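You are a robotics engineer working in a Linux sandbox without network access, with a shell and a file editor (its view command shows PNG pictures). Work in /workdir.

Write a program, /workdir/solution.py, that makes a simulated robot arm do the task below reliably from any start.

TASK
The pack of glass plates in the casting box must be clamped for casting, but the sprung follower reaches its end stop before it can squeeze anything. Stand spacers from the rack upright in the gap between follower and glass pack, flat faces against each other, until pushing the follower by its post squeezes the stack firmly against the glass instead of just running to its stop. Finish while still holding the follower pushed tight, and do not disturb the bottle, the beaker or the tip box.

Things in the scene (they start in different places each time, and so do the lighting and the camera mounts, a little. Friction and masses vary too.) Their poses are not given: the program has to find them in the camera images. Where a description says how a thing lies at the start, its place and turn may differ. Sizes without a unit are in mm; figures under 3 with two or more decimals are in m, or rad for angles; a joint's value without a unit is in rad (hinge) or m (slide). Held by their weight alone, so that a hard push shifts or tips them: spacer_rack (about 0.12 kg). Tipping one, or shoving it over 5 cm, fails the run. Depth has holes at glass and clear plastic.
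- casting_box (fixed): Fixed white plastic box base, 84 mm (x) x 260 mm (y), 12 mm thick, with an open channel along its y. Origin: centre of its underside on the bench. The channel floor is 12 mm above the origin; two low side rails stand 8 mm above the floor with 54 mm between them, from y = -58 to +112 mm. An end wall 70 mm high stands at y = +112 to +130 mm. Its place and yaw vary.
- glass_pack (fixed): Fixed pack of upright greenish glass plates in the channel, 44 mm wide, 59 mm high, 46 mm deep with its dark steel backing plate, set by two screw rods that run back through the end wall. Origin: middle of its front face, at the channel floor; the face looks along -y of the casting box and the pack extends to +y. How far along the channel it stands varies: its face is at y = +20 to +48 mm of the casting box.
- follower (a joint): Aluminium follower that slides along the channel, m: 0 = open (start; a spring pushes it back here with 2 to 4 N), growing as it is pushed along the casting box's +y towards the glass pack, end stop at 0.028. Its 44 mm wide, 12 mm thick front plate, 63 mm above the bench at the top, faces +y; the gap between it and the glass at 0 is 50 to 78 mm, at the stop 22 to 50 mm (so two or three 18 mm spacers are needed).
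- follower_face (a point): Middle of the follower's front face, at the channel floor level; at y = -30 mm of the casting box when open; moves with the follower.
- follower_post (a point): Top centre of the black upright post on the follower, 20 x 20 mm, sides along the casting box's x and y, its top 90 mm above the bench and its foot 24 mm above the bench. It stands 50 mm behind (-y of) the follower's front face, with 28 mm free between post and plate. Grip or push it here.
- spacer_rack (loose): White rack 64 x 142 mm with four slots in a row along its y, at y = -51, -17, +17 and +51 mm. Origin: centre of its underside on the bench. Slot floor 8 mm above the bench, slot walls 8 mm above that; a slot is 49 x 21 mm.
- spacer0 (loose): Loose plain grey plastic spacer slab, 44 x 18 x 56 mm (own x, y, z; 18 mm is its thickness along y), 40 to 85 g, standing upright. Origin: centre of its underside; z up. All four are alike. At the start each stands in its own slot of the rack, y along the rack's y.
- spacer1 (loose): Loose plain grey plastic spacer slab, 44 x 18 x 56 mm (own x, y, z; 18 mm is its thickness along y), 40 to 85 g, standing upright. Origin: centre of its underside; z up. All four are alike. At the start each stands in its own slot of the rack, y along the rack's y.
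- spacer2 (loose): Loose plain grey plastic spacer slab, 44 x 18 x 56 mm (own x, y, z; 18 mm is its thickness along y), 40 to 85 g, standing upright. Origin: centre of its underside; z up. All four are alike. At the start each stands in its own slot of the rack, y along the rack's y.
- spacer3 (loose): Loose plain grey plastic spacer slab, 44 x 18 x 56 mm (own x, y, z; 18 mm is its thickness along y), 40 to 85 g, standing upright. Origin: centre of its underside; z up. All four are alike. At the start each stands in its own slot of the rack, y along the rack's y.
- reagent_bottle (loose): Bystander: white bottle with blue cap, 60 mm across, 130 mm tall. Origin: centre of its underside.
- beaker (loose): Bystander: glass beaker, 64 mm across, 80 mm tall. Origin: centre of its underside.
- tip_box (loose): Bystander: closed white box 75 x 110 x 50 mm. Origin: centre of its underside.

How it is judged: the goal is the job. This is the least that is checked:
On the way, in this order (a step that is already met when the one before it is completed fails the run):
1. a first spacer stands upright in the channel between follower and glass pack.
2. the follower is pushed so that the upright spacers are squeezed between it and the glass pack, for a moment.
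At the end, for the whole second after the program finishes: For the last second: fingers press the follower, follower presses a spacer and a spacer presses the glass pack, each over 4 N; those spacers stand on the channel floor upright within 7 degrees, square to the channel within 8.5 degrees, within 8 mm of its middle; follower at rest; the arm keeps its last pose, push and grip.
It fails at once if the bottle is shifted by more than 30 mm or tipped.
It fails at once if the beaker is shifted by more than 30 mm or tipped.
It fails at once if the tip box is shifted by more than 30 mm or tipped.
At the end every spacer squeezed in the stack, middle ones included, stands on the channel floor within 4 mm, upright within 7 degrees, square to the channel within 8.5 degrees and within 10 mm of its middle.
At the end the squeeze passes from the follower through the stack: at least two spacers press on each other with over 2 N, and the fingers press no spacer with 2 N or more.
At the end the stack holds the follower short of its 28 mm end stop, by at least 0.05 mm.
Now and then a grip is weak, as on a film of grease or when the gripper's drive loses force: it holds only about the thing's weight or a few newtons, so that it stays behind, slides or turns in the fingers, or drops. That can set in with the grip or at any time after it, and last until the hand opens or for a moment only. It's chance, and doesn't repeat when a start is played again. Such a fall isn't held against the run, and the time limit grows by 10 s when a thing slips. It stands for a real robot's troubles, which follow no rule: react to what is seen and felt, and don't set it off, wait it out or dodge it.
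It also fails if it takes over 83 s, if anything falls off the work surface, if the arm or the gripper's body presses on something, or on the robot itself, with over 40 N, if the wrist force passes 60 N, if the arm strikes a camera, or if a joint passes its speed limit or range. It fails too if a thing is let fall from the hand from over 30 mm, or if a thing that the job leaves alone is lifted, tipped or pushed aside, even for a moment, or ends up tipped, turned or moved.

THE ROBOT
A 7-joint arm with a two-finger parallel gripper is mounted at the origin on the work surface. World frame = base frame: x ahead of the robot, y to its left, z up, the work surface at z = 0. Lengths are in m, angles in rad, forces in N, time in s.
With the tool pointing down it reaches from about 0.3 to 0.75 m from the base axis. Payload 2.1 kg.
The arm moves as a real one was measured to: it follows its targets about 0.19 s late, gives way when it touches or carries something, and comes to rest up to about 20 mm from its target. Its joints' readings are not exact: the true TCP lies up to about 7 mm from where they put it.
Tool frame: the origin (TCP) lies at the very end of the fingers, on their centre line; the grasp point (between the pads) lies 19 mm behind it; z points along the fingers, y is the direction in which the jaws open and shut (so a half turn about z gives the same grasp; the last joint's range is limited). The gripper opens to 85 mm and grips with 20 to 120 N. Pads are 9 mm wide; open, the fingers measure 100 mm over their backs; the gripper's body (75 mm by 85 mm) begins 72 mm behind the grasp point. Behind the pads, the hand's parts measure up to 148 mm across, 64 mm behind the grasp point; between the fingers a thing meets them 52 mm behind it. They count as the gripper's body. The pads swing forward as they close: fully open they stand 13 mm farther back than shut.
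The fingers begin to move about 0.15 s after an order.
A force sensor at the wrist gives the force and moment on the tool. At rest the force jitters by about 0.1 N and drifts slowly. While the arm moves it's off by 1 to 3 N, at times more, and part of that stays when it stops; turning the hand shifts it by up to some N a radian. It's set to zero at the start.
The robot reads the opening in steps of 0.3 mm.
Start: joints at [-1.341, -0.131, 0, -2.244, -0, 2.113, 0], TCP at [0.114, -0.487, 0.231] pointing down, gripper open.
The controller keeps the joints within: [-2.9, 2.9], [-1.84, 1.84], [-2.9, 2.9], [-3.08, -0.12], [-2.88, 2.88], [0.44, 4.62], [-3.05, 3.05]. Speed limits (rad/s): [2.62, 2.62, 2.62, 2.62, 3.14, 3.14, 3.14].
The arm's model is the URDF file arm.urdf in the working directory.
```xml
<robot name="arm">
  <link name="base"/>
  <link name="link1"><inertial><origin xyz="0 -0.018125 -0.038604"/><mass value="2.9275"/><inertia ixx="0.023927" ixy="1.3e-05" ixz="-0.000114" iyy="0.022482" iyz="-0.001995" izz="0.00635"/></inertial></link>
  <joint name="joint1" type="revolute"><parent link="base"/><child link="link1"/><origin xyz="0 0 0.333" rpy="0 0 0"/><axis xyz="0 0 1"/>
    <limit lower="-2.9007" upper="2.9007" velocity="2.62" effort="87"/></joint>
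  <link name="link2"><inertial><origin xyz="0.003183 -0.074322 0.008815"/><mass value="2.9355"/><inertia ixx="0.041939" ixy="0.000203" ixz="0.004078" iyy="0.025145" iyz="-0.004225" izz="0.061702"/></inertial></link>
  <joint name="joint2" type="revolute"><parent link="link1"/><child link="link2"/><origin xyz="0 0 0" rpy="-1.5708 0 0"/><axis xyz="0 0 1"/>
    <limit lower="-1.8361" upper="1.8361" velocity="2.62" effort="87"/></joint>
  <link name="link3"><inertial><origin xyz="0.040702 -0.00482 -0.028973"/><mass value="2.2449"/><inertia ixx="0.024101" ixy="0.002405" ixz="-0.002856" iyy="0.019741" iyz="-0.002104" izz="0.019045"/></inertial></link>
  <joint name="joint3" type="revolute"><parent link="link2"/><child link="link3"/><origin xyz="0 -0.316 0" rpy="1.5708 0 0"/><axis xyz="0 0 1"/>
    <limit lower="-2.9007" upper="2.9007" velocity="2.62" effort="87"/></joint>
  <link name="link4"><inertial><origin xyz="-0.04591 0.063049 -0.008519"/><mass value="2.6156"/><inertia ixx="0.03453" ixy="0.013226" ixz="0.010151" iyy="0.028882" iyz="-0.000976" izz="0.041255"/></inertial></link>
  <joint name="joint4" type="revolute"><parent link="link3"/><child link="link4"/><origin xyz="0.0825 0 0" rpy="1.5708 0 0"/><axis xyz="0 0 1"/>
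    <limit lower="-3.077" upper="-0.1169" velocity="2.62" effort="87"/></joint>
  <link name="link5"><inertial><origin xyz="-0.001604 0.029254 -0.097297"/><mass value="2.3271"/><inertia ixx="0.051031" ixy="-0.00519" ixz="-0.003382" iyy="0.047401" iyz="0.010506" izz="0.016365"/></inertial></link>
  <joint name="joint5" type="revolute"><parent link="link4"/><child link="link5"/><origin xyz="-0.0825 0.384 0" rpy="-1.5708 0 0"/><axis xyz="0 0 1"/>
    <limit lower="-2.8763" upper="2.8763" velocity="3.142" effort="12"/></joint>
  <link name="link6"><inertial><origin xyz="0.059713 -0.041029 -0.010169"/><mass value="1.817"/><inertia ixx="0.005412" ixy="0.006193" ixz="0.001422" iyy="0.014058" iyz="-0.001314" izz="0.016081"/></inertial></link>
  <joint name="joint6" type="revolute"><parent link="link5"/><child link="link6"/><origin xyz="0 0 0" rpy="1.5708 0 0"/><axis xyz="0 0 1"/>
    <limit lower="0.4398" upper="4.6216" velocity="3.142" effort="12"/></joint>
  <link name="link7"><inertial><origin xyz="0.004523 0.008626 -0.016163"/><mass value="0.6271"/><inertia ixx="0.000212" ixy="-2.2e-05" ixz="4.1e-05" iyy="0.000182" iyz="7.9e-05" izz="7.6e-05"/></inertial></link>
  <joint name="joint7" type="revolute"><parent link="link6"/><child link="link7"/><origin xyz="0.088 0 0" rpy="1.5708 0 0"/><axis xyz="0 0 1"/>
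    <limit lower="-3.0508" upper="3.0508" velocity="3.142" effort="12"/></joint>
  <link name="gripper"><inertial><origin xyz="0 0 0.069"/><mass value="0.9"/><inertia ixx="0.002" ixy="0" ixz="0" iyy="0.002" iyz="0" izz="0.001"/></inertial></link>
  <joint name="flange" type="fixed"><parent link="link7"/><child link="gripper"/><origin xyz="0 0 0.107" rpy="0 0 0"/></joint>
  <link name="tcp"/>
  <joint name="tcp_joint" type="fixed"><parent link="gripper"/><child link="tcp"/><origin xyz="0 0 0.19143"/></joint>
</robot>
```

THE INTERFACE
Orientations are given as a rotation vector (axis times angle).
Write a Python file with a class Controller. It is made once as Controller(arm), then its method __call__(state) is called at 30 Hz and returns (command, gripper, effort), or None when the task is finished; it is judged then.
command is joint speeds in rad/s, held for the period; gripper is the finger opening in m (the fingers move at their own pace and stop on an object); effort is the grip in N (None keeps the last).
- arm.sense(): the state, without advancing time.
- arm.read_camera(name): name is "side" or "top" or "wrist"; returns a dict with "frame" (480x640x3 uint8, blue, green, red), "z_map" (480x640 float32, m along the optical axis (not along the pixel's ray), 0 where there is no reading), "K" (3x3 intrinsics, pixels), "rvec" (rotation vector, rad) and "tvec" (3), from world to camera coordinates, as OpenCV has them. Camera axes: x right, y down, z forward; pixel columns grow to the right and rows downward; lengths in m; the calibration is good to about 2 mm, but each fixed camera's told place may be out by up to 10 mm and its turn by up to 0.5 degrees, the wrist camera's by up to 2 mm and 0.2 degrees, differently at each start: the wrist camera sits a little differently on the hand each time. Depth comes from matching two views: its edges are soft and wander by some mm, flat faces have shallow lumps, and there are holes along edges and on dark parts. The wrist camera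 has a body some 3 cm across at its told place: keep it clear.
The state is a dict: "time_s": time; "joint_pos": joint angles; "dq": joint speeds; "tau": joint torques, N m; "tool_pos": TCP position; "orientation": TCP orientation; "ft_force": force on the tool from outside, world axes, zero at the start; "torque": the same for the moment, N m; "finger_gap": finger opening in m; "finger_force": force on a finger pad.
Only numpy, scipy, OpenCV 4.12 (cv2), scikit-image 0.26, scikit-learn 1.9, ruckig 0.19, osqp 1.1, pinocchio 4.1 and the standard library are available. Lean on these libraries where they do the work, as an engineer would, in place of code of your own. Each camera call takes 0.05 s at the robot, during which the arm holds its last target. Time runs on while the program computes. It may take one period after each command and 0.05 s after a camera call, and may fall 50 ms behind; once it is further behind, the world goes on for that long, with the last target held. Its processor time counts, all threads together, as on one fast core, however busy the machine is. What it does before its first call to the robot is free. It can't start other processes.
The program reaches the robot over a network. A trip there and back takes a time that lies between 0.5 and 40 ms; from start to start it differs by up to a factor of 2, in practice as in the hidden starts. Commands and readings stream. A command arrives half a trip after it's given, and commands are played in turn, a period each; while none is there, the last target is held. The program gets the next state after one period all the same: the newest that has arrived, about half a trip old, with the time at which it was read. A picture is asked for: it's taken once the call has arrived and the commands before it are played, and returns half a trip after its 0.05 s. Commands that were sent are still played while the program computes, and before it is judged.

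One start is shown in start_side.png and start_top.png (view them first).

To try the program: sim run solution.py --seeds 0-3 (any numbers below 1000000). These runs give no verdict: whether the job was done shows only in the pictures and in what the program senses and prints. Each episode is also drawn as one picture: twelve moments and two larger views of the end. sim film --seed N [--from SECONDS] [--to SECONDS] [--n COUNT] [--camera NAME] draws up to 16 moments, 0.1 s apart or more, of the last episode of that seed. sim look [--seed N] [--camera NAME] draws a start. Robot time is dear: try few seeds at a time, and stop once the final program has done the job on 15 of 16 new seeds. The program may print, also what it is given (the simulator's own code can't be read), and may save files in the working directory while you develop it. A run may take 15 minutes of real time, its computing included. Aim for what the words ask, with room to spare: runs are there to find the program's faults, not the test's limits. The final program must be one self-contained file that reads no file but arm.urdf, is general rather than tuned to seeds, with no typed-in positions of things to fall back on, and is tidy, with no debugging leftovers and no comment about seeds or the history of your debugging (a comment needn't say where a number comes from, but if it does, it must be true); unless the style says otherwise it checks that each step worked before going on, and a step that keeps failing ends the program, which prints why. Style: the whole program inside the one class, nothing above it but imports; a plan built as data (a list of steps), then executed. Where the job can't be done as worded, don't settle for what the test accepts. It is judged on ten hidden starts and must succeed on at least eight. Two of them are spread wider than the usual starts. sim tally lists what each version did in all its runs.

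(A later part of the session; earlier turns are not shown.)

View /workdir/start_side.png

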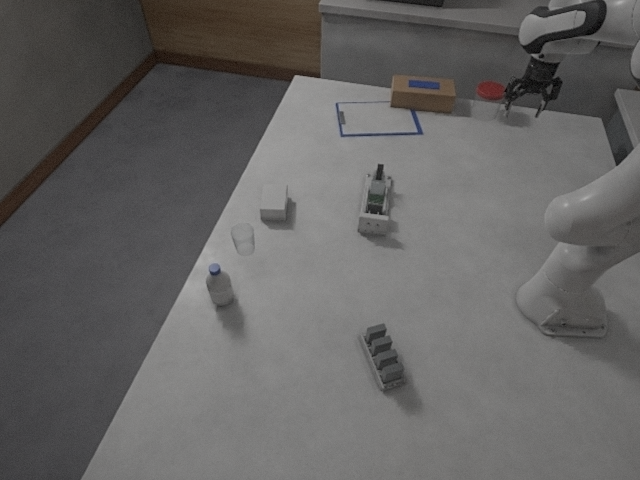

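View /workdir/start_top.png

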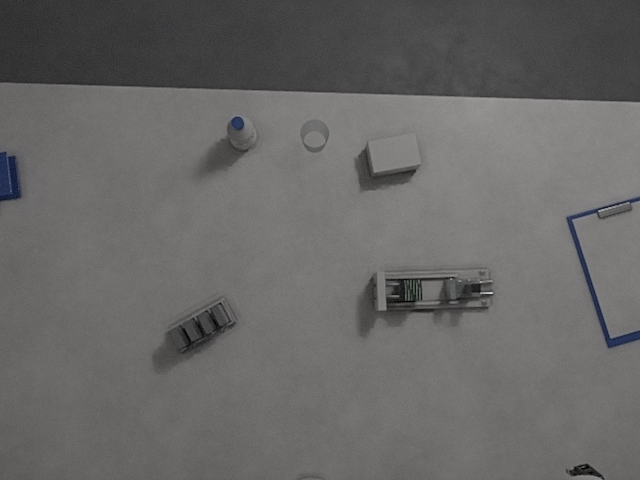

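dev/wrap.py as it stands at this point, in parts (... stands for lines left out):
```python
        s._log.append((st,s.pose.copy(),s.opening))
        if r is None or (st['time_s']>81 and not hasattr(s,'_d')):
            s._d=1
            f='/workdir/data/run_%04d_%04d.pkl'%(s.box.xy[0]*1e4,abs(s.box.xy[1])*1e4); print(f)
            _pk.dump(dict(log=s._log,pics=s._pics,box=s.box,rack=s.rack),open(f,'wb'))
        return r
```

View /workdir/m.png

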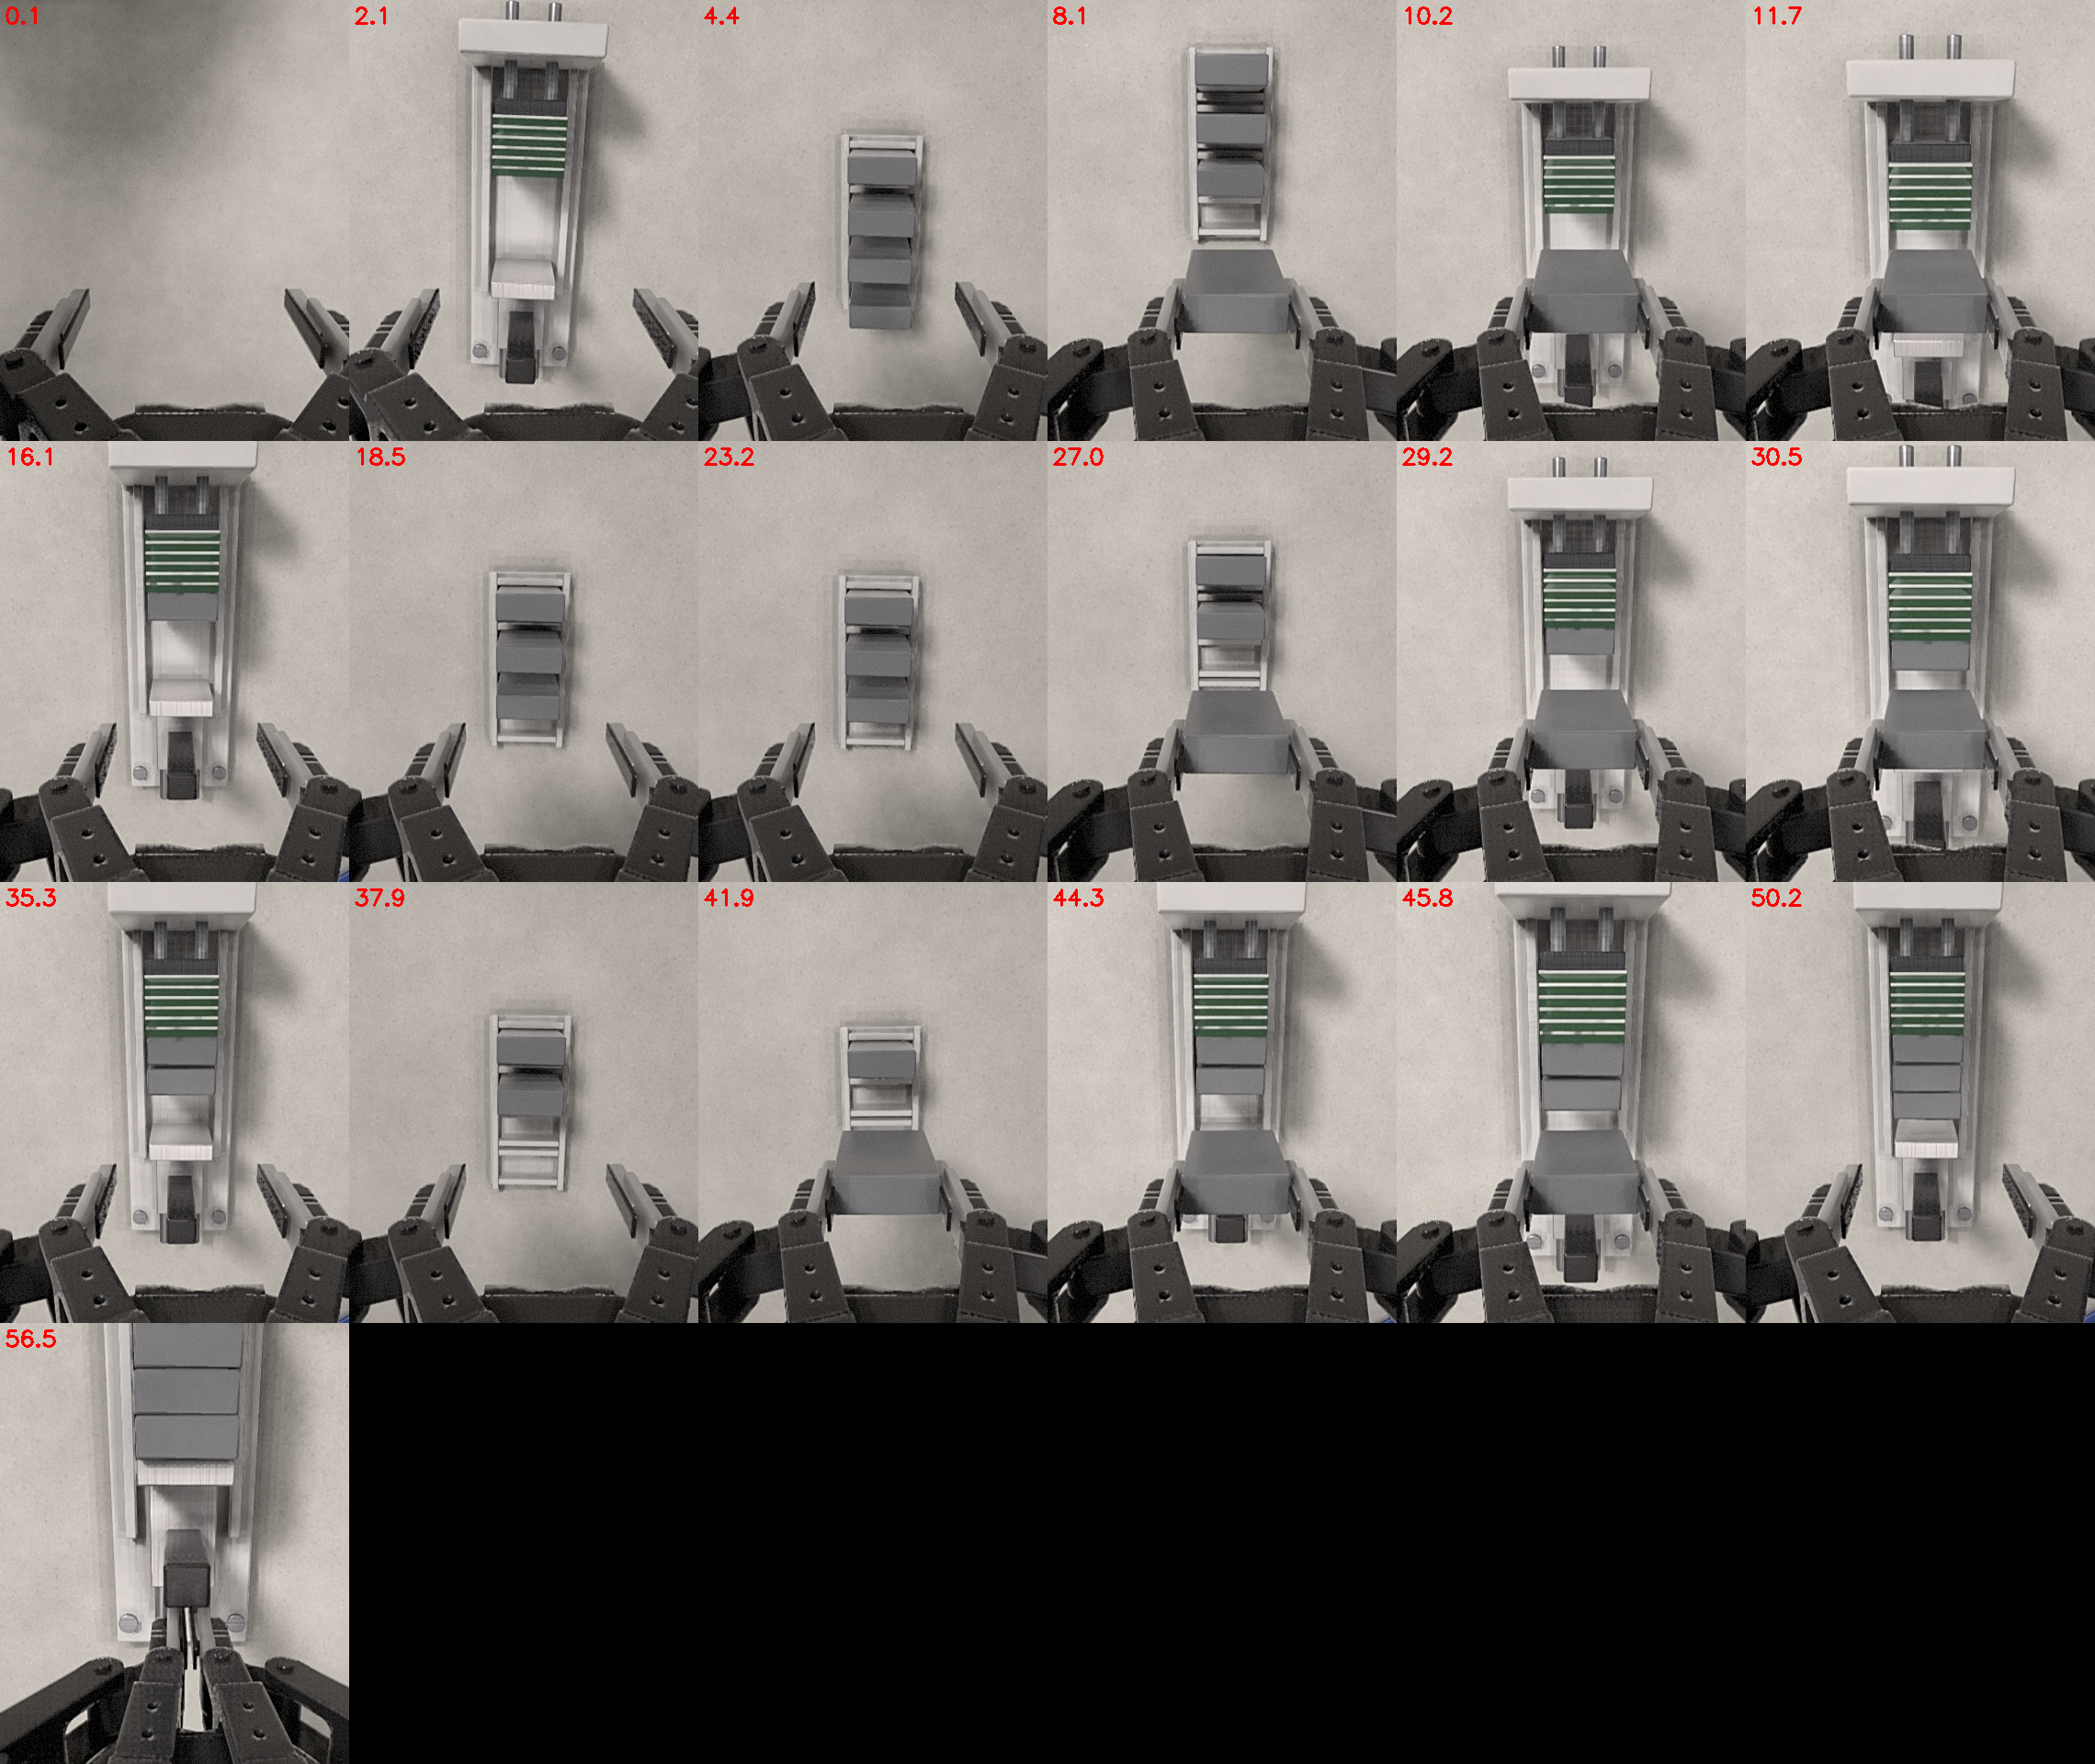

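```bash
cd /workdir; cat > dev/edit1.py <<'E'
s=open('solution.py').read()
def between(a,b,new):
    global s
    i=s.index(a);j=s.index(b,i);s=s[:i]+new+s[j:]
def rep(a,b):
    global s
    assert s.count(a)==1,(a,s.count(a));s=s.replace(a,b)
rep("from collections import deque\n","from collections import deque\nfrom itertools import permutations\n")
rep("    TIME_LIMIT = 83.0\n    MAX_TRIES = 4\n","    MAX_TRIES = 5\n")
rep("    FLOOR, RAIL_TOP","    SIZE = np.array([WIDTH, THICK, HEIGHT])\n    FLOOR, RAIL_TOP")
rep("FOLLOWER_Y, WALL_Y, POST_BACK_Y = -0.030, 0.121, -0.090","FOLLOWER_Y, POST_BACK_Y = -0.030, -0.090")
rep("""    STROKE_RESERVE = 0.0025
""","""    MAX_TURN = 0.35         # of a spacer in the fingers, for it to go into the channel as it is
    MAX_HAND_TILT = 1.0     # over the free bench
    STROKE_RESERVE = 0.0025
""")
rep("        self.slips = 0\n        self.stack = []\n","        self.stack = []             # y of the spacers that stand in the channel, from the glass on\n        self.spots = []             # places on the bench where spacers were set down\n")
between("    def locate(self):","    def measure_gap",'''    def locate(self):
        """Finds the box and the rack in the top camera's height map."""
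        yield from self.wait(0.1)
        self.jaw_offset = self.measure_jaw_offset()
        self.heights, seen = self.height_map()
        self.box = self.match_shape(self.BOX_BLOCKS, 360, "casting box")
        self.rack = self.match_shape(self.RACK_BLOCKS, 180, "rack")
        self.rack.yaw = self.nearest_yaw(self.rack.yaw, self.box.yaw)
        taken = ndimage.binary_opening((self.heights > 0.012) | ~seen, np.ones((2, 2)))
        self.clearance = ndimage.distance_transform_edt(~taken) * self.MAP_CELL

''')
rep("""        self.count = int(np.ceil((gap - self.STROKE + self.STROKE_RESERVE) / self.THICK))
        self.count = int(np.clip(self.count, 2, 3))
""","""        self.count = max(2, int(np.ceil((gap - self.STROKE + self.STROKE_RESERVE) / self.THICK)))
""")
rep("0.045 < gap < 0.083","0.045 < gap < 0.082")
rep("self.count = max(2, int(np.ceil((gap - self.STROKE + self.STROKE_RESERVE) / self.THICK)))","self.count = 2 if gap - 2 * self.THICK < self.STROKE - self.STROKE_RESERVE else 3")
rep("yield from self.move(self.pose_at(self.box, 0, -0.01, self.CARRY_Z))","yield from self.travel(self.box, 0, -0.01)")
between("    def pick_spacer(self):","    def wait_for_fingers",'''    def pick_spacer(self):
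        """Takes a spacer, from the rack as long as it has one, and checks how it sits in the hand."""
        yield from self.free_hand()
        spacer = yield from self.find_spacer()
        yield from self.take(spacer)
        held = self.measure_held(self.look())
        self.require(abs(held.turn) < self.MAX_TURN, "the spacer sits askew in the fingers")

    def stand_spacer(self):
        """Lowers the held spacer into the free gap, slides it up to the stack and lets go."""
        front = self.stack[-1] - self.THICK / 2 if self.stack else self.glass_y
        spare = front - self.FOLLOWER_Y - self.THICK
        self.require(spare > 0.003, "no room is left for the spacer")
        entry_y = front - self.THICK / 2 - min(spare / 2, 0.006)
        final_y = self.stack_y(len(self.stack))
        yield from self.travel(self.box, 0, entry_y)
        held = self.measure_held(self.look(self.box))
        self.require(abs(held.turn) < self.MAX_TURN, "the spacer sits askew in the fingers")
        yield from self.move(self.pose_for(held, self.box, entry_y, self.GLASS_TOP + 0.010), speed=0.1)
        free = yield from self.move(self.pose_for(held, self.box, entry_y, self.FLOOR + 0.004), speed=0.08,
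                                    stop_force=self.BUMP_FORCE)
        if free:
            free = yield from self.move(self.pose_for(held, self.box, final_y, self.FLOOR + 0.002), speed=0.03,
                                        stop_force=self.BUMP_FORCE)
            yield from self.wait(0.15)
        self.in_contact = True
        if free:
            yield from self.move(self.pose_for(held, self.box, final_y, self.FLOOR - 0.002), speed=0.015)
        yield from self.wait(0.25)
        if self.is_holding():
            height = self.held_top(self.look()) - self.HEIGHT - self.FLOOR
            self.require(height < 0.005, f"the spacer stopped {height * 1e3:.0f} mm above the floor")
        yield from self.release()

    def check_stack(self, count):
        """Looks into the channel, puts right what has fallen or stands badly, and counts the stack."""
        for _ in range(self.MAX_TRIES):
            yield from self.free_hand()
            yield from self.travel(self.box, 0, -0.01)
            stray = self.inspect_channel(self.look(self.box))
            if stray is None:
                self.require(len(self.stack) >= count, f"only {len(self.stack)} in the channel")
                return
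            self.report("taking a misplaced spacer out of the casting box")
            try:
                yield from self.take(stray)
                if stray.lean < self.MAX_TURN and stray.span == self.WIDTH and len(self.stack) < self.count:
                    yield from self.stand_spacer()
            except self.StepFailed as reason:
                self.report(str(reason))
        raise self.StepFailed("cannot get the channel in order")

    def clamp(self):
        """Pushes the post with the shut fingers and checks that the stack, not the stop, holds it."""
        self.opening, self.effort = 0.002, 20.0
        touch_y, push_z = self.POST_BACK_Y - 0.005, self.POST_TOP - 0.022
        stack_depth = len(self.stack) * self.THICK
        yield from self.move(self.pose_at(self.box, 0, touch_y - 0.012, self.POST_TOP + 0.025))
        yield from self.settle(0.002)
        free = yield from self.move(self.pose_at(self.box, 0, touch_y - 0.012, push_z), speed=0.1,
                                    stop_force=self.BUMP_FORCE)
        self.require(free, "something is in the way behind the post")
        yield from self.settle(0.002)
        zero = self.force()
        tight_y = touch_y + self.glass_y - stack_depth - self.FOLLOWER_Y
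        yield from self.move(self.pose_at(self.box, 0, tight_y, push_z), speed=0.035, stop_force=self.PUSH_FORCE)
        along = np.array([-np.sin(self.box.yaw), np.cos(self.box.yaw), 0])
        self.in_contact = True
        for _ in range(round(2.0 / self.DT)):
            step = np.clip(2.0 * (self.PUSH_FORCE - (zero - self.force()) @ along), -15, 15) * self.DT
            self.push = np.clip(self.push @ along + step, 0.1, 1.5 * self.PUSH_FORCE) * along
            yield self.servo()
        yield from self.hold_still(0.4)

        felt = (zero - self.force()) @ along
        points = self.in_frame(self.look().points, self.box)
        face_y = self.follower_face(points)
        stroke = face_y - self.FOLLOWER_Y
        spacers = self.standing_spacers(points, face_y)
        self.report(f"pushing with {felt:.1f} N; the follower has gone {stroke * 1e3:.1f} mm")
        self.require(felt > 0.7 * self.PUSH_FORCE, "the push does not build up")
        self.require(stroke < self.STROKE - 0.0005, "the follower is at its end stop")
        self.require(abs(self.glass_y - face_y - stack_depth) < 0.003, "the stack is not closed up")
        self.require(len(spacers) == len(self.stack) and all(spacer.square for spacer in spacers),
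                     "the stack is out of line")

    # -------------------------------------------------------------- handling

    def stack_y(self, index):
        """Where the middle of a spacer belongs, counted from the glass."""
        return self.glass_y - (index + 0.5) * self.THICK - 0.0005

    def is_holding(self):
        return self.opening == 0 and self.state["finger_gap"] > 0.01

    def free_hand(self):
        """Backs off the post, or sets down whatever an unfinished step has left in the fingers."""
        self.in_contact = False
        if self.push.any():
            self.push = np.zeros(3)
            yield from self.move(self.pose_at(self.box, 0, self.POST_BACK_Y - 0.017, self.POST_TOP - 0.022),
                                 speed=0.05)
            yield from self.move(self.raised(), speed=0.25)
        if self.is_holding():
            yield from self.set_down()
        self.opening = self.OPENING

    def find_spacer(self):
        """Returns a spacer that can be gripped across its width: standing, or else leaning."""
        for site in [self.rack] + self.spots:
            yield from self.travel(site, 0, 0)
            view = self.look(site)
            top = self.HEIGHT + (self.SLOT_FLOOR if site is self.rack else 0)
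            faces = self.top_faces(view, site, top, self.WIDTH, self.THICK)
            grips = [SimpleNamespace(xy=face.xy, yaw=face.yaw, z=top - self.GRIP_DEPTH, span=self.WIDTH, lean=0.0)
                     for face in faces]
            if not any(self.has_finger_room(view, grip) for grip in grips):
                known = [(face, ((self.WIDTH / 2, -self.THICK / 2, self.THICK / 2, top),)) for face in faces]
                grips = self.loose_spacers(view, site, known, 0.021, (0.07, -0.12, 0.12))
            grips = [grip for grip in grips if self.has_finger_room(view, grip)]
            if grips:
                return min(grips, key=lambda grip: (grip.lean, np.linalg.norm(grip.xy - self.box.xy)))
        raise self.StepFailed("no spacer is left that can be taken")

    def take(self, grip):
        """Comes down around a spacer, grips it, tries the grip on a short lift, and lifts."""
        def at(z):
            return self.pose_at(self.site, *self.in_frame(np.r_[grip.xy, 0], self.site)[:2], z, grip.yaw,
                                self.jaw_offset)

        self.opening = min(grip.span + 0.020, 0.085)
        yield from self.move(at(max(grip.z + 0.05, self.POST_TOP - 0.005)))
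        yield from self.settle(0.002)
        free = yield from self.move(at(grip.z), speed=0.12, stop_force=self.BUMP_FORCE)
        self.require(free, "the fingers bumped into something")
        yield from self.settle()
        self.in_contact = True
        self.opening, self.effort = 0.0, 20.0
        yield from self.wait_for_fingers()
        self.effort = self.GRIP_FORCE
        yield from self.move(at(grip.z + 0.006), speed=0.04)
        self.in_contact = False
        yield from self.wait(0.2)
        if self.state["finger_force"] < 0.5 * self.GRIP_FORCE or abs(self.state["finger_gap"] - grip.span) > 0.006:
            yield from self.move(at(grip.z + 0.001), speed=0.04)
            yield from self.release()
            raise self.StepFailed("the grip does not hold")
        yield from self.move(self.raised(), speed=0.25)
        self.require(self.is_holding(), "the spacer slipped out")

    def set_down(self):
        """Puts the held spacer on a free place of the bench, upright if the hand can tilt that far."""
        spot = self.free_spot()
        yield from self.travel(spot, 0, 0)
        view = self.look(spot)
        goal = self.pose_at(spot, 0, 0, 0.002)
        try:
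            held = self.measure_held(view)
            if abs(held.turn) < self.MAX_HAND_TILT:
                goal = self.pose_for(held, spot, 0, -0.002)
        except self.StepFailed as reason:
            self.report(str(reason))
        if self.is_holding():
            yield from self.move(goal + [0, 0, 0.040, 0, 0, 0], speed=0.2)
            yield from self.settle(0.002)
            yield from self.move(goal, speed=0.05, stop_force=0.6 * self.BUMP_FORCE)
            self.in_contact = True
            yield from self.wait(0.25)
            yield from self.release()
            self.spots.insert(0, spot)
            self.report("set a spacer down on the bench")

    def free_spot(self):
        """The nearest place in easy reach with free bench all around it."""
        cells = self.cell_centres()
        reach = np.linalg.norm(cells, axis=-1)
        room = self.clearance
        for spot in self.spots:
            room = np.minimum(room, np.linalg.norm(cells - spot.xy, axis=-1) - 0.03)
        cost = np.linalg.norm(cells - self.pose[:2], axis=-1) + 20 * np.maximum(0.11 - room, 0)
        cost[(reach < 0.38) | (reach > 0.60) | (cells[..., 0] < 0.34)] = np.inf
        return self.new_site(cells.reshape(-1, 2)[cost.argmin()], 0.0)

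    def release(self):
        self.opening = min(self.state["finger_gap"] + 0.022, 0.085)
        yield from self.wait_for_fingers()
        self.in_contact = False
        yield from self.move(self.raised(), speed=0.25)

''')
between("    def match_shape(","        half_x, half_y",'''    def cell_centres(self):
        return self.MAP_ORIGIN + (np.dstack(np.indices(self.MAP_SHAPE)) + 0.5) * self.MAP_CELL

    def new_site(self, xy, yaw):
        """A frame on the bench, with the levelling that the wrist camera found last."""
        return SimpleNamespace(xy=xy, yaw=yaw, tilt=self.site.tilt, bench_z=self.site.bench_z)

    def match_shape(self, blocks, degrees, name):
        """The place and yaw at which a shape fits the height map best."""
''')
rep("np.pad(heights, radius)","np.pad(self.heights, radius)")
between('        self.report(f"{name} misfit','    def tool_frame','''        self.require(misfit < 0.45, f"cannot find the {name}")
        return self.new_site(self.cell_centres()[cell], yaw)

''')
between("    def has_finger_room","    def glass_face",'''    def has_finger_room(self, view, grip):
        x, y, z = self.in_frame(view.points[::3], grip).T
        beside = (abs(x) > grip.span / 2 + 0.005) & (abs(x) < grip.span / 2 + 0.022) & (abs(y) < 0.008)
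        return np.count_nonzero(beside & (z > grip.z + 0.004) & (z < 0.12)) < 30

''')
between("    def measure_held","    def follower_face",'''    def measure_held(self, view):
        """The held spacer's top centre in the tool frame and its turn about the jaw axis."""
        self.require(self.is_holding(), "the spacer is lost")
        self.require(abs(self.state["finger_gap"] - self.WIDTH) < 0.005, "the spacer is not held by its width")
        x, y, z = ((view.points[view.points[:, 2] > self.POST_TOP + 0.004] - view.tcp) @ view.tool).T
        profile = np.c_[x, z][(abs(x) < 0.045) & (abs(y - self.jaw_offset) < 0.014) & (abs(z) < 0.05)][::8]
        self.require(len(profile) > 100, "cannot see the spacer in the hand")

        def distances(pose):
            cos, sin = np.cos(pose[2]), np.sin(pose[2])
            return np.max(abs((profile - pose[:2]) @ [[cos, sin], [-sin, cos]]) - self.SIZE[1:] / 2, axis=1)

        fits = []
        top = np.percentile(profile[:, 1], 10)
        for turn in (0, -0.5, 0.5, -1.0, 1.0, np.pi / 2):
            start = [0, top + (self.HEIGHT * np.cos(turn) + self.THICK * abs(np.sin(turn))) / 2, turn]
            fits.append(least_squares(distances, start, loss="cauchy", f_scale=0.001, x_scale=[0.01, 0.01, 0.3],
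                                      max_nfev=25))
            if np.percentile(abs(fits[-1].fun), 90) < 0.0015:
                break
        fit = min(fits, key=lambda result: result.cost)
        self.require(np.median(abs(fit.fun)) < 0.0015, "cannot make out the spacer in the hand")
        turn = self.nearest_yaw(fit.x[2], 0)
        top = fit.x[:2] - self.HEIGHT / 2 * np.array([np.sin(turn), np.cos(turn)])
        return SimpleNamespace(top=np.array([top[0], self.jaw_offset, top[1]]), turn=turn)

    def held_top(self, view):
        """The height of the top of whatever is between the pads."""
        x, y, z = ((view.points - view.tcp) @ view.tool).T
        heights = view.points[(abs(x) < 0.006) & (abs(y) < 0.014) & (abs(z) < 0.05), 2]
        self.require(len(heights) > 100, "cannot see the spacer in the hand")
        return np.median(heights)

''')
between("    def standing_spacers","    # ---------------------------------------------------------------- motion",'''    def standing_spacers(self, points, follower_y):
        """The upright spacers between follower and glass, from the glass on; points are in the box's frame."""
        x, y, z = points.T
        top = points[(abs(x) < 0.040) & (y > follower_y - 0.001) & (y < self.glass_y + 0.001)
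                     & (abs(z - self.FLOOR - self.HEIGHT) < 0.0025)]
        counts, edges = np.histogram(top[:, 1], np.arange(follower_y - 0.001, self.glass_y + 0.002, 0.001))
        filled = ndimage.binary_closing(np.pad(counts > max(40, 0.4 * counts.max()), 3), np.ones(3))[3:-3]
        spacers = []
        for (run,) in ndimage.find_objects(ndimage.label(filled)[0]):
            start, end = edges[run.start], edges[run.stop]
            number = int((end - start + 0.004) / self.THICK)
            for index in range(number):
                middle = start + (index + 0.5) * (end - start) / number
                face = top[abs(top[:, 1] - middle) < 0.006]
                if len(face) < 300:
                    continue
                slope = np.linalg.lstsq(np.c_[face[:, :2], np.ones(len(face))], face[:, 2], rcond=None)[0]
                left, right = np.percentile(face[:, 0], [2, 98])
                centre = (left + right) / 2
                # The front edge of each run of tops shows whether its first spacer is skewed.
                halves = [top[(abs(top[:, 0] - centre - side) < 0.004) & (abs(top[:, 1] - start) < 0.008), 1]
                          for side in (-0.014, 0.014)]
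                skew = (abs(np.percentile(halves[0], 5) - np.percentile(halves[1], 5)) / 0.028
                        if min(map(len, halves)) > 10 else np.inf)
                square = (abs(centre) < 0.006 and abs(right - left - self.WIDTH) < 0.008
                          and np.hypot(*slope[:2]) < 0.09 and (index > 0 or skew < 0.12))
                spacers.append(SimpleNamespace(x=centre, y=middle, square=square))
        return spacers[::-1]

    def inspect_channel(self, view):
        """Renews self.stack; returns the grip for a spacer that must come out again, or None."""
        spacers = self.standing_spacers(self.in_frame(view.points, self.box), self.FOLLOWER_Y)
        spacers = [spacer for spacer in spacers if spacer.square]
        if 0 < len(spacers) < self.count and spacers[-1].y - 1.5 * self.THICK - self.FOLLOWER_Y < 0.005:
            spacers.pop()       # it leaves too little room for the next one
        self.stack = [spacer.y for spacer in spacers]
        blocks = self.BOX_BLOCKS + ((0.022, self.glass_y, self.glass_y + 0.046, self.GLASS_TOP),
                                    (0.022, self.glass_y, 0.15, 0.055))
        blocks += tuple((self.WIDTH / 2 + abs(spacer.x), spacer.y - self.THICK / 2, spacer.y + self.THICK / 2,
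                         self.FLOOR + self.HEIGHT) for spacer in spacers)
        strays = self.loose_spacers(view, self.box, [(self.box, blocks)], 0.021, (0.05, -0.13, self.glass_y + 0.03))
        return max(strays, key=lambda grip: grip.z, default=None)

    def loose_spacers(self, view, site, known, lowest, zone):
        """Grips for the spacers that reach into a zone (half width, y from, y to) but are no known block."""
        loose = view.valid & (view.grid[..., 2] > lowest) & (view.grid[..., 2] < self.CARRY_Z - 0.008)
        points = view.grid[loose]
        unexplained = np.ones(len(points), bool)
        for frame, blocks in known:
            x, y, z = self.in_frame(points, frame).T
            for half, start, end, top in blocks:
                unexplained &= (abs(x) > half + 0.004) | (y < start - 0.004) | (y > end + 0.004) | (z > top + 0.004)
        loose[loose] = unexplained
        joined = cv2.morphologyEx(loose.astype(np.uint8), cv2.MORPH_CLOSE, np.ones((3, 3)))
        count, labels = cv2.connectedComponents(cv2.morphologyEx(joined, cv2.MORPH_OPEN, np.ones((9, 9))))
        grips = []
        for label in range(1, count):
            points = view.grid[(labels == label) & loose].astype(float)
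            x, y, _ = self.in_frame(points, site).T
            if len(points) > 600 and np.count_nonzero((abs(x) < zone[0]) & (y > zone[1]) & (y < zone[2])) > 200:
                grips.append(self.grip_on(*self.fit_spacer(points, view.eye), site))
        return grips

    def fit_spacer(self, points, eye):
        """Centre and axes (columns: width, thickness, height) of a spacer in any pose."""
        random = np.random.default_rng(0)
        points = points[random.choice(len(points), 500, replace=False)]
        a, b, c = points[random.integers(len(points), size=(3, 150))]
        normals = np.cross(b - a, c - a)
        normals /= np.linalg.norm(normals, axis=1, keepdims=True) + 1e-12
        inliers = (abs(points @ normals.T - np.sum(a * normals, axis=1)) < 0.001) & normals.any(axis=1)
        face = points[inliers[:, inliers.sum(axis=0).argmax()]]
        middle = face.mean(axis=0)
        basis = np.linalg.svd(face - middle, full_matrices=False)[2]
        offset, sides, angle = cv2.minAreaRect(((face - middle) @ basis[:2].T).astype(np.float32))
        first = np.array([np.cos(np.radians(angle)), np.sin(np.radians(angle))]) @ basis[:2]
        normal = basis[2] * np.sign(basis[2] @ (eye - middle))
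        frame = np.c_[first, np.cross(normal, first), normal]

        fits = []
        for order in permutations(range(3)):
            size = self.SIZE[list(order)]
            start = middle + np.array(offset) @ basis[:2] - normal * size[2] / 2

            def distances(step, size=size, start=start):
                return np.max(abs((points - start - step[:3]) @ frame @ pin.exp3(step[3:])) - size / 2, axis=1)

            fit = least_squares(distances, np.zeros(6), loss="cauchy", f_scale=0.001,
                                x_scale=[0.01] * 3 + [0.3] * 3, max_nfev=15)
            centre, axes = start + fit.x[:3], frame @ pin.exp3(fit.x[3:])
            sunk = max(0.0, abs(axes[2]) @ size / 2 - centre[2])
            misfit = np.minimum(abs(fit.fun), 0.004).mean() + 0.02 * abs(size[:2] - sides).sum() + 0.1 * sunk
            fits.append((misfit, centre, axes[:, np.argsort(order)]))
        return min(fits, key=lambda fit: fit[0])[1:]

    def grip_on(self, centre, axes, site):
        """A grip from above, with the jaws along a level axis: the width, unless that runs along the site."""
        across = abs(np.array([np.cos(site.yaw), np.sin(site.yaw), 0]) @ axes)
        jaw = np.argmax(across - 2 * abs(axes[2]) + [0.4, 0, 0])
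        return SimpleNamespace(xy=centre[:2], yaw=self.nearest_yaw(np.arctan2(axes[1, jaw], axes[0, jaw]), site.yaw),
                               z=max(centre[2] - 0.008, self.RAIL_TOP if site in (self.box, self.rack) else 0.003),
                               span=self.SIZE[jaw], lean=np.arccos(min(abs(axes[2, 2]), 1.0)))

''')
rep("site in (self.box, self.rack)","site is self.box or site is self.rack")
between("    def pose_for","    def raised",'''    def pose_for(self, held, site, y, z):
        """The pose at which the held spacer is upright on a site's centre line, its underside at z."""
        pose = self.pose_at(site, 0, y, z + self.HEIGHT)
        turn = held.turn * np.array([np.cos(site.yaw), np.sin(site.yaw)])
        pose[:3] -= self.rotation_of(np.r_[pose[:4], turn]) @ held.top
        pose[4:] += turn
        return pose

''')
rep("""        yield from self.move(self.raised(), speed=0.25)
        yield from self.move(self.pose_at(site, x, y, self.CARRY_Z))
""","""        goal = self.pose_at(site, x, y, self.CARRY_Z)
        yield from self.move(self.raised(), speed=0.25)
        way = np.linspace(self.pose[:2], goal[:2], 12)[1:-1]
        below = np.linalg.norm(self.cell_centres()[:, :, None] - way, axis=-1).min(axis=-1) < 0.05
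        if self.pose[2] < 0.2 and self.heights[below].max(initial=0) > self.POST_TOP + 0.02:
            for pose in (self.pose, goal):      # over the top of something tall
                yield from self.move(np.r_[pose[:2], self.CARRY_Z + 0.05, pose[3:]])
        yield from self.move(goal)
""")
rep("np.sqrt(5.8 * distance / 1.5)","np.sqrt(5.8 * distance / 1.2)")
open('solution.py','w').write(s)
E
python3 dev/edit1.py && cat > dev/wrap.py <<'E'


import pickle as _pk, os as _os
_Base = Controller
class Controller(_Base):
    INJECT = None
    def __init__(s, arm):
        s._log=[]; s._pics=[]; s._weak=False; s._inj=0
        class A:
            def read_camera(_, n):
                c=arm.read_camera(n); s._pics.append(dict(c,name=n,st=s.state)); return c
            def sense(_): return arm.sense()
        super().__init__(A())
    def report(s,t):
        if not t.endswith('done') or 'clamp' in t: super().report(t)
    def measure_held(s,v):
        h=super().measure_held(v)
        if abs(h.top[2]+.03)>.002 or abs(h.turn)>.03: s.report('   held %s turn %.2f'%(np.round(h.top*1e3,1),h.turn))
        return h
    def standing_spacers(s,p,f):
        r=super().standing_spacers(p,f); s.report('   stack '+str([(round(float(a.x)*1e3,1),round(float(s.glass_y-a.y)*1e3,1),bool(a.square)) for a in r])); return r
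    def grip_on(s,c,a,site):
        g=super().grip_on(c,a,site); s.report('   loose %s yaw %.2f span %.3f lean %.2f'%(np.round(s.in_frame(c,site)*1e3),g.yaw-site.yaw,g.span,g.lean)); return g
    def __call__(s, st):
        try: r=super().__call__(st)
        except Exception:
            import traceback; print(traceback.format_exc()); r=None
        w=s.opening==0 and s.effort>30 and st['tool_pos'][2]>0 and len(s._log)>12 and all(l[3]>30 and l[2]==0 for l in s._log[-12:]) and st['finger_force']<45
        if w and not s._weak: s.report('   WEAK %.1f N at z %.0f'%(st['finger_force'],st['tool_pos'][2]*1e3))
        s._weak=w
        s._log.append((st,s.pose.copy(),s.opening,s.effort))
        if r is not None and s.INJECT: r=s.INJECT(st,r)
        if r is None or (st['time_s']>81 and not hasattr(s,'_d')):
            s._d=1
            f='/workdir/data/run_%04d_%04d.pkl'%(s.box.xy[0]*1e4,abs(s.box.xy[1])*1e4); print(f)
            _pk.dump(dict(log=s._log,pics=s._pics,box=s.box,rack=s.rack,glass_y=s.glass_y),open(f,'wb'))
        return r
E
sed -i 's/st,p,o=L\[i\]/st,p,o=L[i][:3]/' dev/show.py
cat solution.py dev/wrap.py > dev/logged.py; sim run dev/logged.py --seeds 2-5
```

```text
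seed 2: ran (49.03 s, 0.27 s of it while the program computed)
  peaks (forces smoothed over 0.04 s; joint_speed as a share of its limit): {'wrist_N': 17.83, 'joint_speed': 0.62}
  printed:
    [  2.2 s] the gap is 65.8 mm: 3 spacers
    [ 15.5 s]    stack [(0.9, 9.3, True)]
    [ 28.5 s]    stack [(1.2, 9.6, True), (0.7, 27.1, True)]
    [ 41.6 s]    stack [(1.0, 9.5, True), (0.7, 26.8, True), (0.9, 44.2, True)]
    [ 47.5 s]    stack [(1.3, 10.3, True), (1.3, 27.6, True), (1.0, 45.0, True)]
    [ 47.5 s] pushing with 18.0 N; the follower has gone 12.2 mm
    [ 47.5 s] clamp: done
    /workdir/data/run_4608_2065.pkl
seed 3: ran (39.38 s, 0.31 s of it while the program computed)
  peaks (forces smoothed over 0.04 s; joint_speed as a share of its limit): {'wrist_N': 18.48, 'joint_speed': 0.65}
  printed:
    [  3.4 s] the gap is 61.2 mm: 2 spacers
    [ 17.5 s]    stack [(-0.1, 8.7, True)]
    [ 31.4 s]    stack [(-0.3, 8.9, True), (0.5, 26.4, True)]
    [ 37.9 s]    stack [(0.0, 8.4, True), (0.7, 26.4, True)]
    [ 37.9 s] pushing with 17.9 N; the follower has gone 25.7 mm
    [ 37.9 s] clamp: done
    /workdir/data/run_5492_2806.pkl
seed 4: ran (57.44 s, 0.23 s of it while the program computed)
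  peaks (forces smoothed over 0.04 s; joint_speed as a share of its limit): {'wrist_N': 18.15, 'joint_speed': 0.59}
  printed:
    [  2.2 s] the gap is 75.4 mm: 3 spacers
    [ 16.2 s]    stack [(1.0, 8.9, True)]
    [ 24.0 s]    WEAK 19.4 N at z 142
    [ 24.8 s]    held [  2.1  -0.6 -25.2] turn -0.01
    [ 30.5 s]    stack [(1.2, 9.2, True), (0.4, 26.7, True)]
    [ 35.9 s]    WEAK 27.4 N at z 39
    [ 37.5 s] pick spacer 3: the grip does not hold
    [ 49.7 s]    stack [(1.2, 9.4, True), (0.6, 27.4, True), (0.7, 45.4, True)]
    [ 56.0 s]    stack [(0.8, 11.4, True), (0.8, 28.1, True), (0.5, 44.7, True)]
    [ 56.0 s] pushing with 17.9 N; the follower has gone 22.4 mm
    [ 56.0 s] clamp: done
    /workdir/data/run_4881_2672.pkl
seed 5: ran (59.49 s, 0.19 s of it while the program computed)
  peaks (forces smoothed over 0.04 s; joint_speed as a share of its limit): {'wrist_N': 18.05, 'joint_speed': 0.67}
  printed:
    [  3.2 s] the gap is 68.3 mm: 3 spacers
    [ 17.0 s]    stack [(1.2, 8.8, True)]
    [ 30.3 s]    stack [(1.2, 9.0, True), (-0.3, 26.5, True)]
    [ 43.4 s]    stack [(1.1, 9.1, True), (-0.0, 26.8, True), (0.7, 44.4, True)]
    [ 49.5 s]    stack [(1.4, 16.7, True), (1.2, 41.2, True)]
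    [ 49.5 s] pushing with 18.0 N; the follower has gone 14.9 mm
    [ 49.5 s] clamp: the stack is out of line
    [ 52.1 s]    stack [(0.8, 9.1, True), (0.1, 26.8, True), (0.4, 44.4, True)]
    [ 58.1 s]    stack [(1.8, 11.8, True), (0.8, 28.4, True), (1.4, 45.1, True)]
    [ 58.1 s] pushing with 18.0 N; the follower has gone 14.8 mm
    [ 58.1 s] clamp: done
    /workdir/data/run_4849_1899.pkl
seed 2 drawn, picture: /workdir/pics/film_12_2.png
seed 3 drawn, picture: /workdir/pics/film_12_3.png
seed 4 drawn, picture: /workdir/pics/film_12_4.png
seed 5 drawn, picture: /workdir/pics/film_12_5.png
4 run
```

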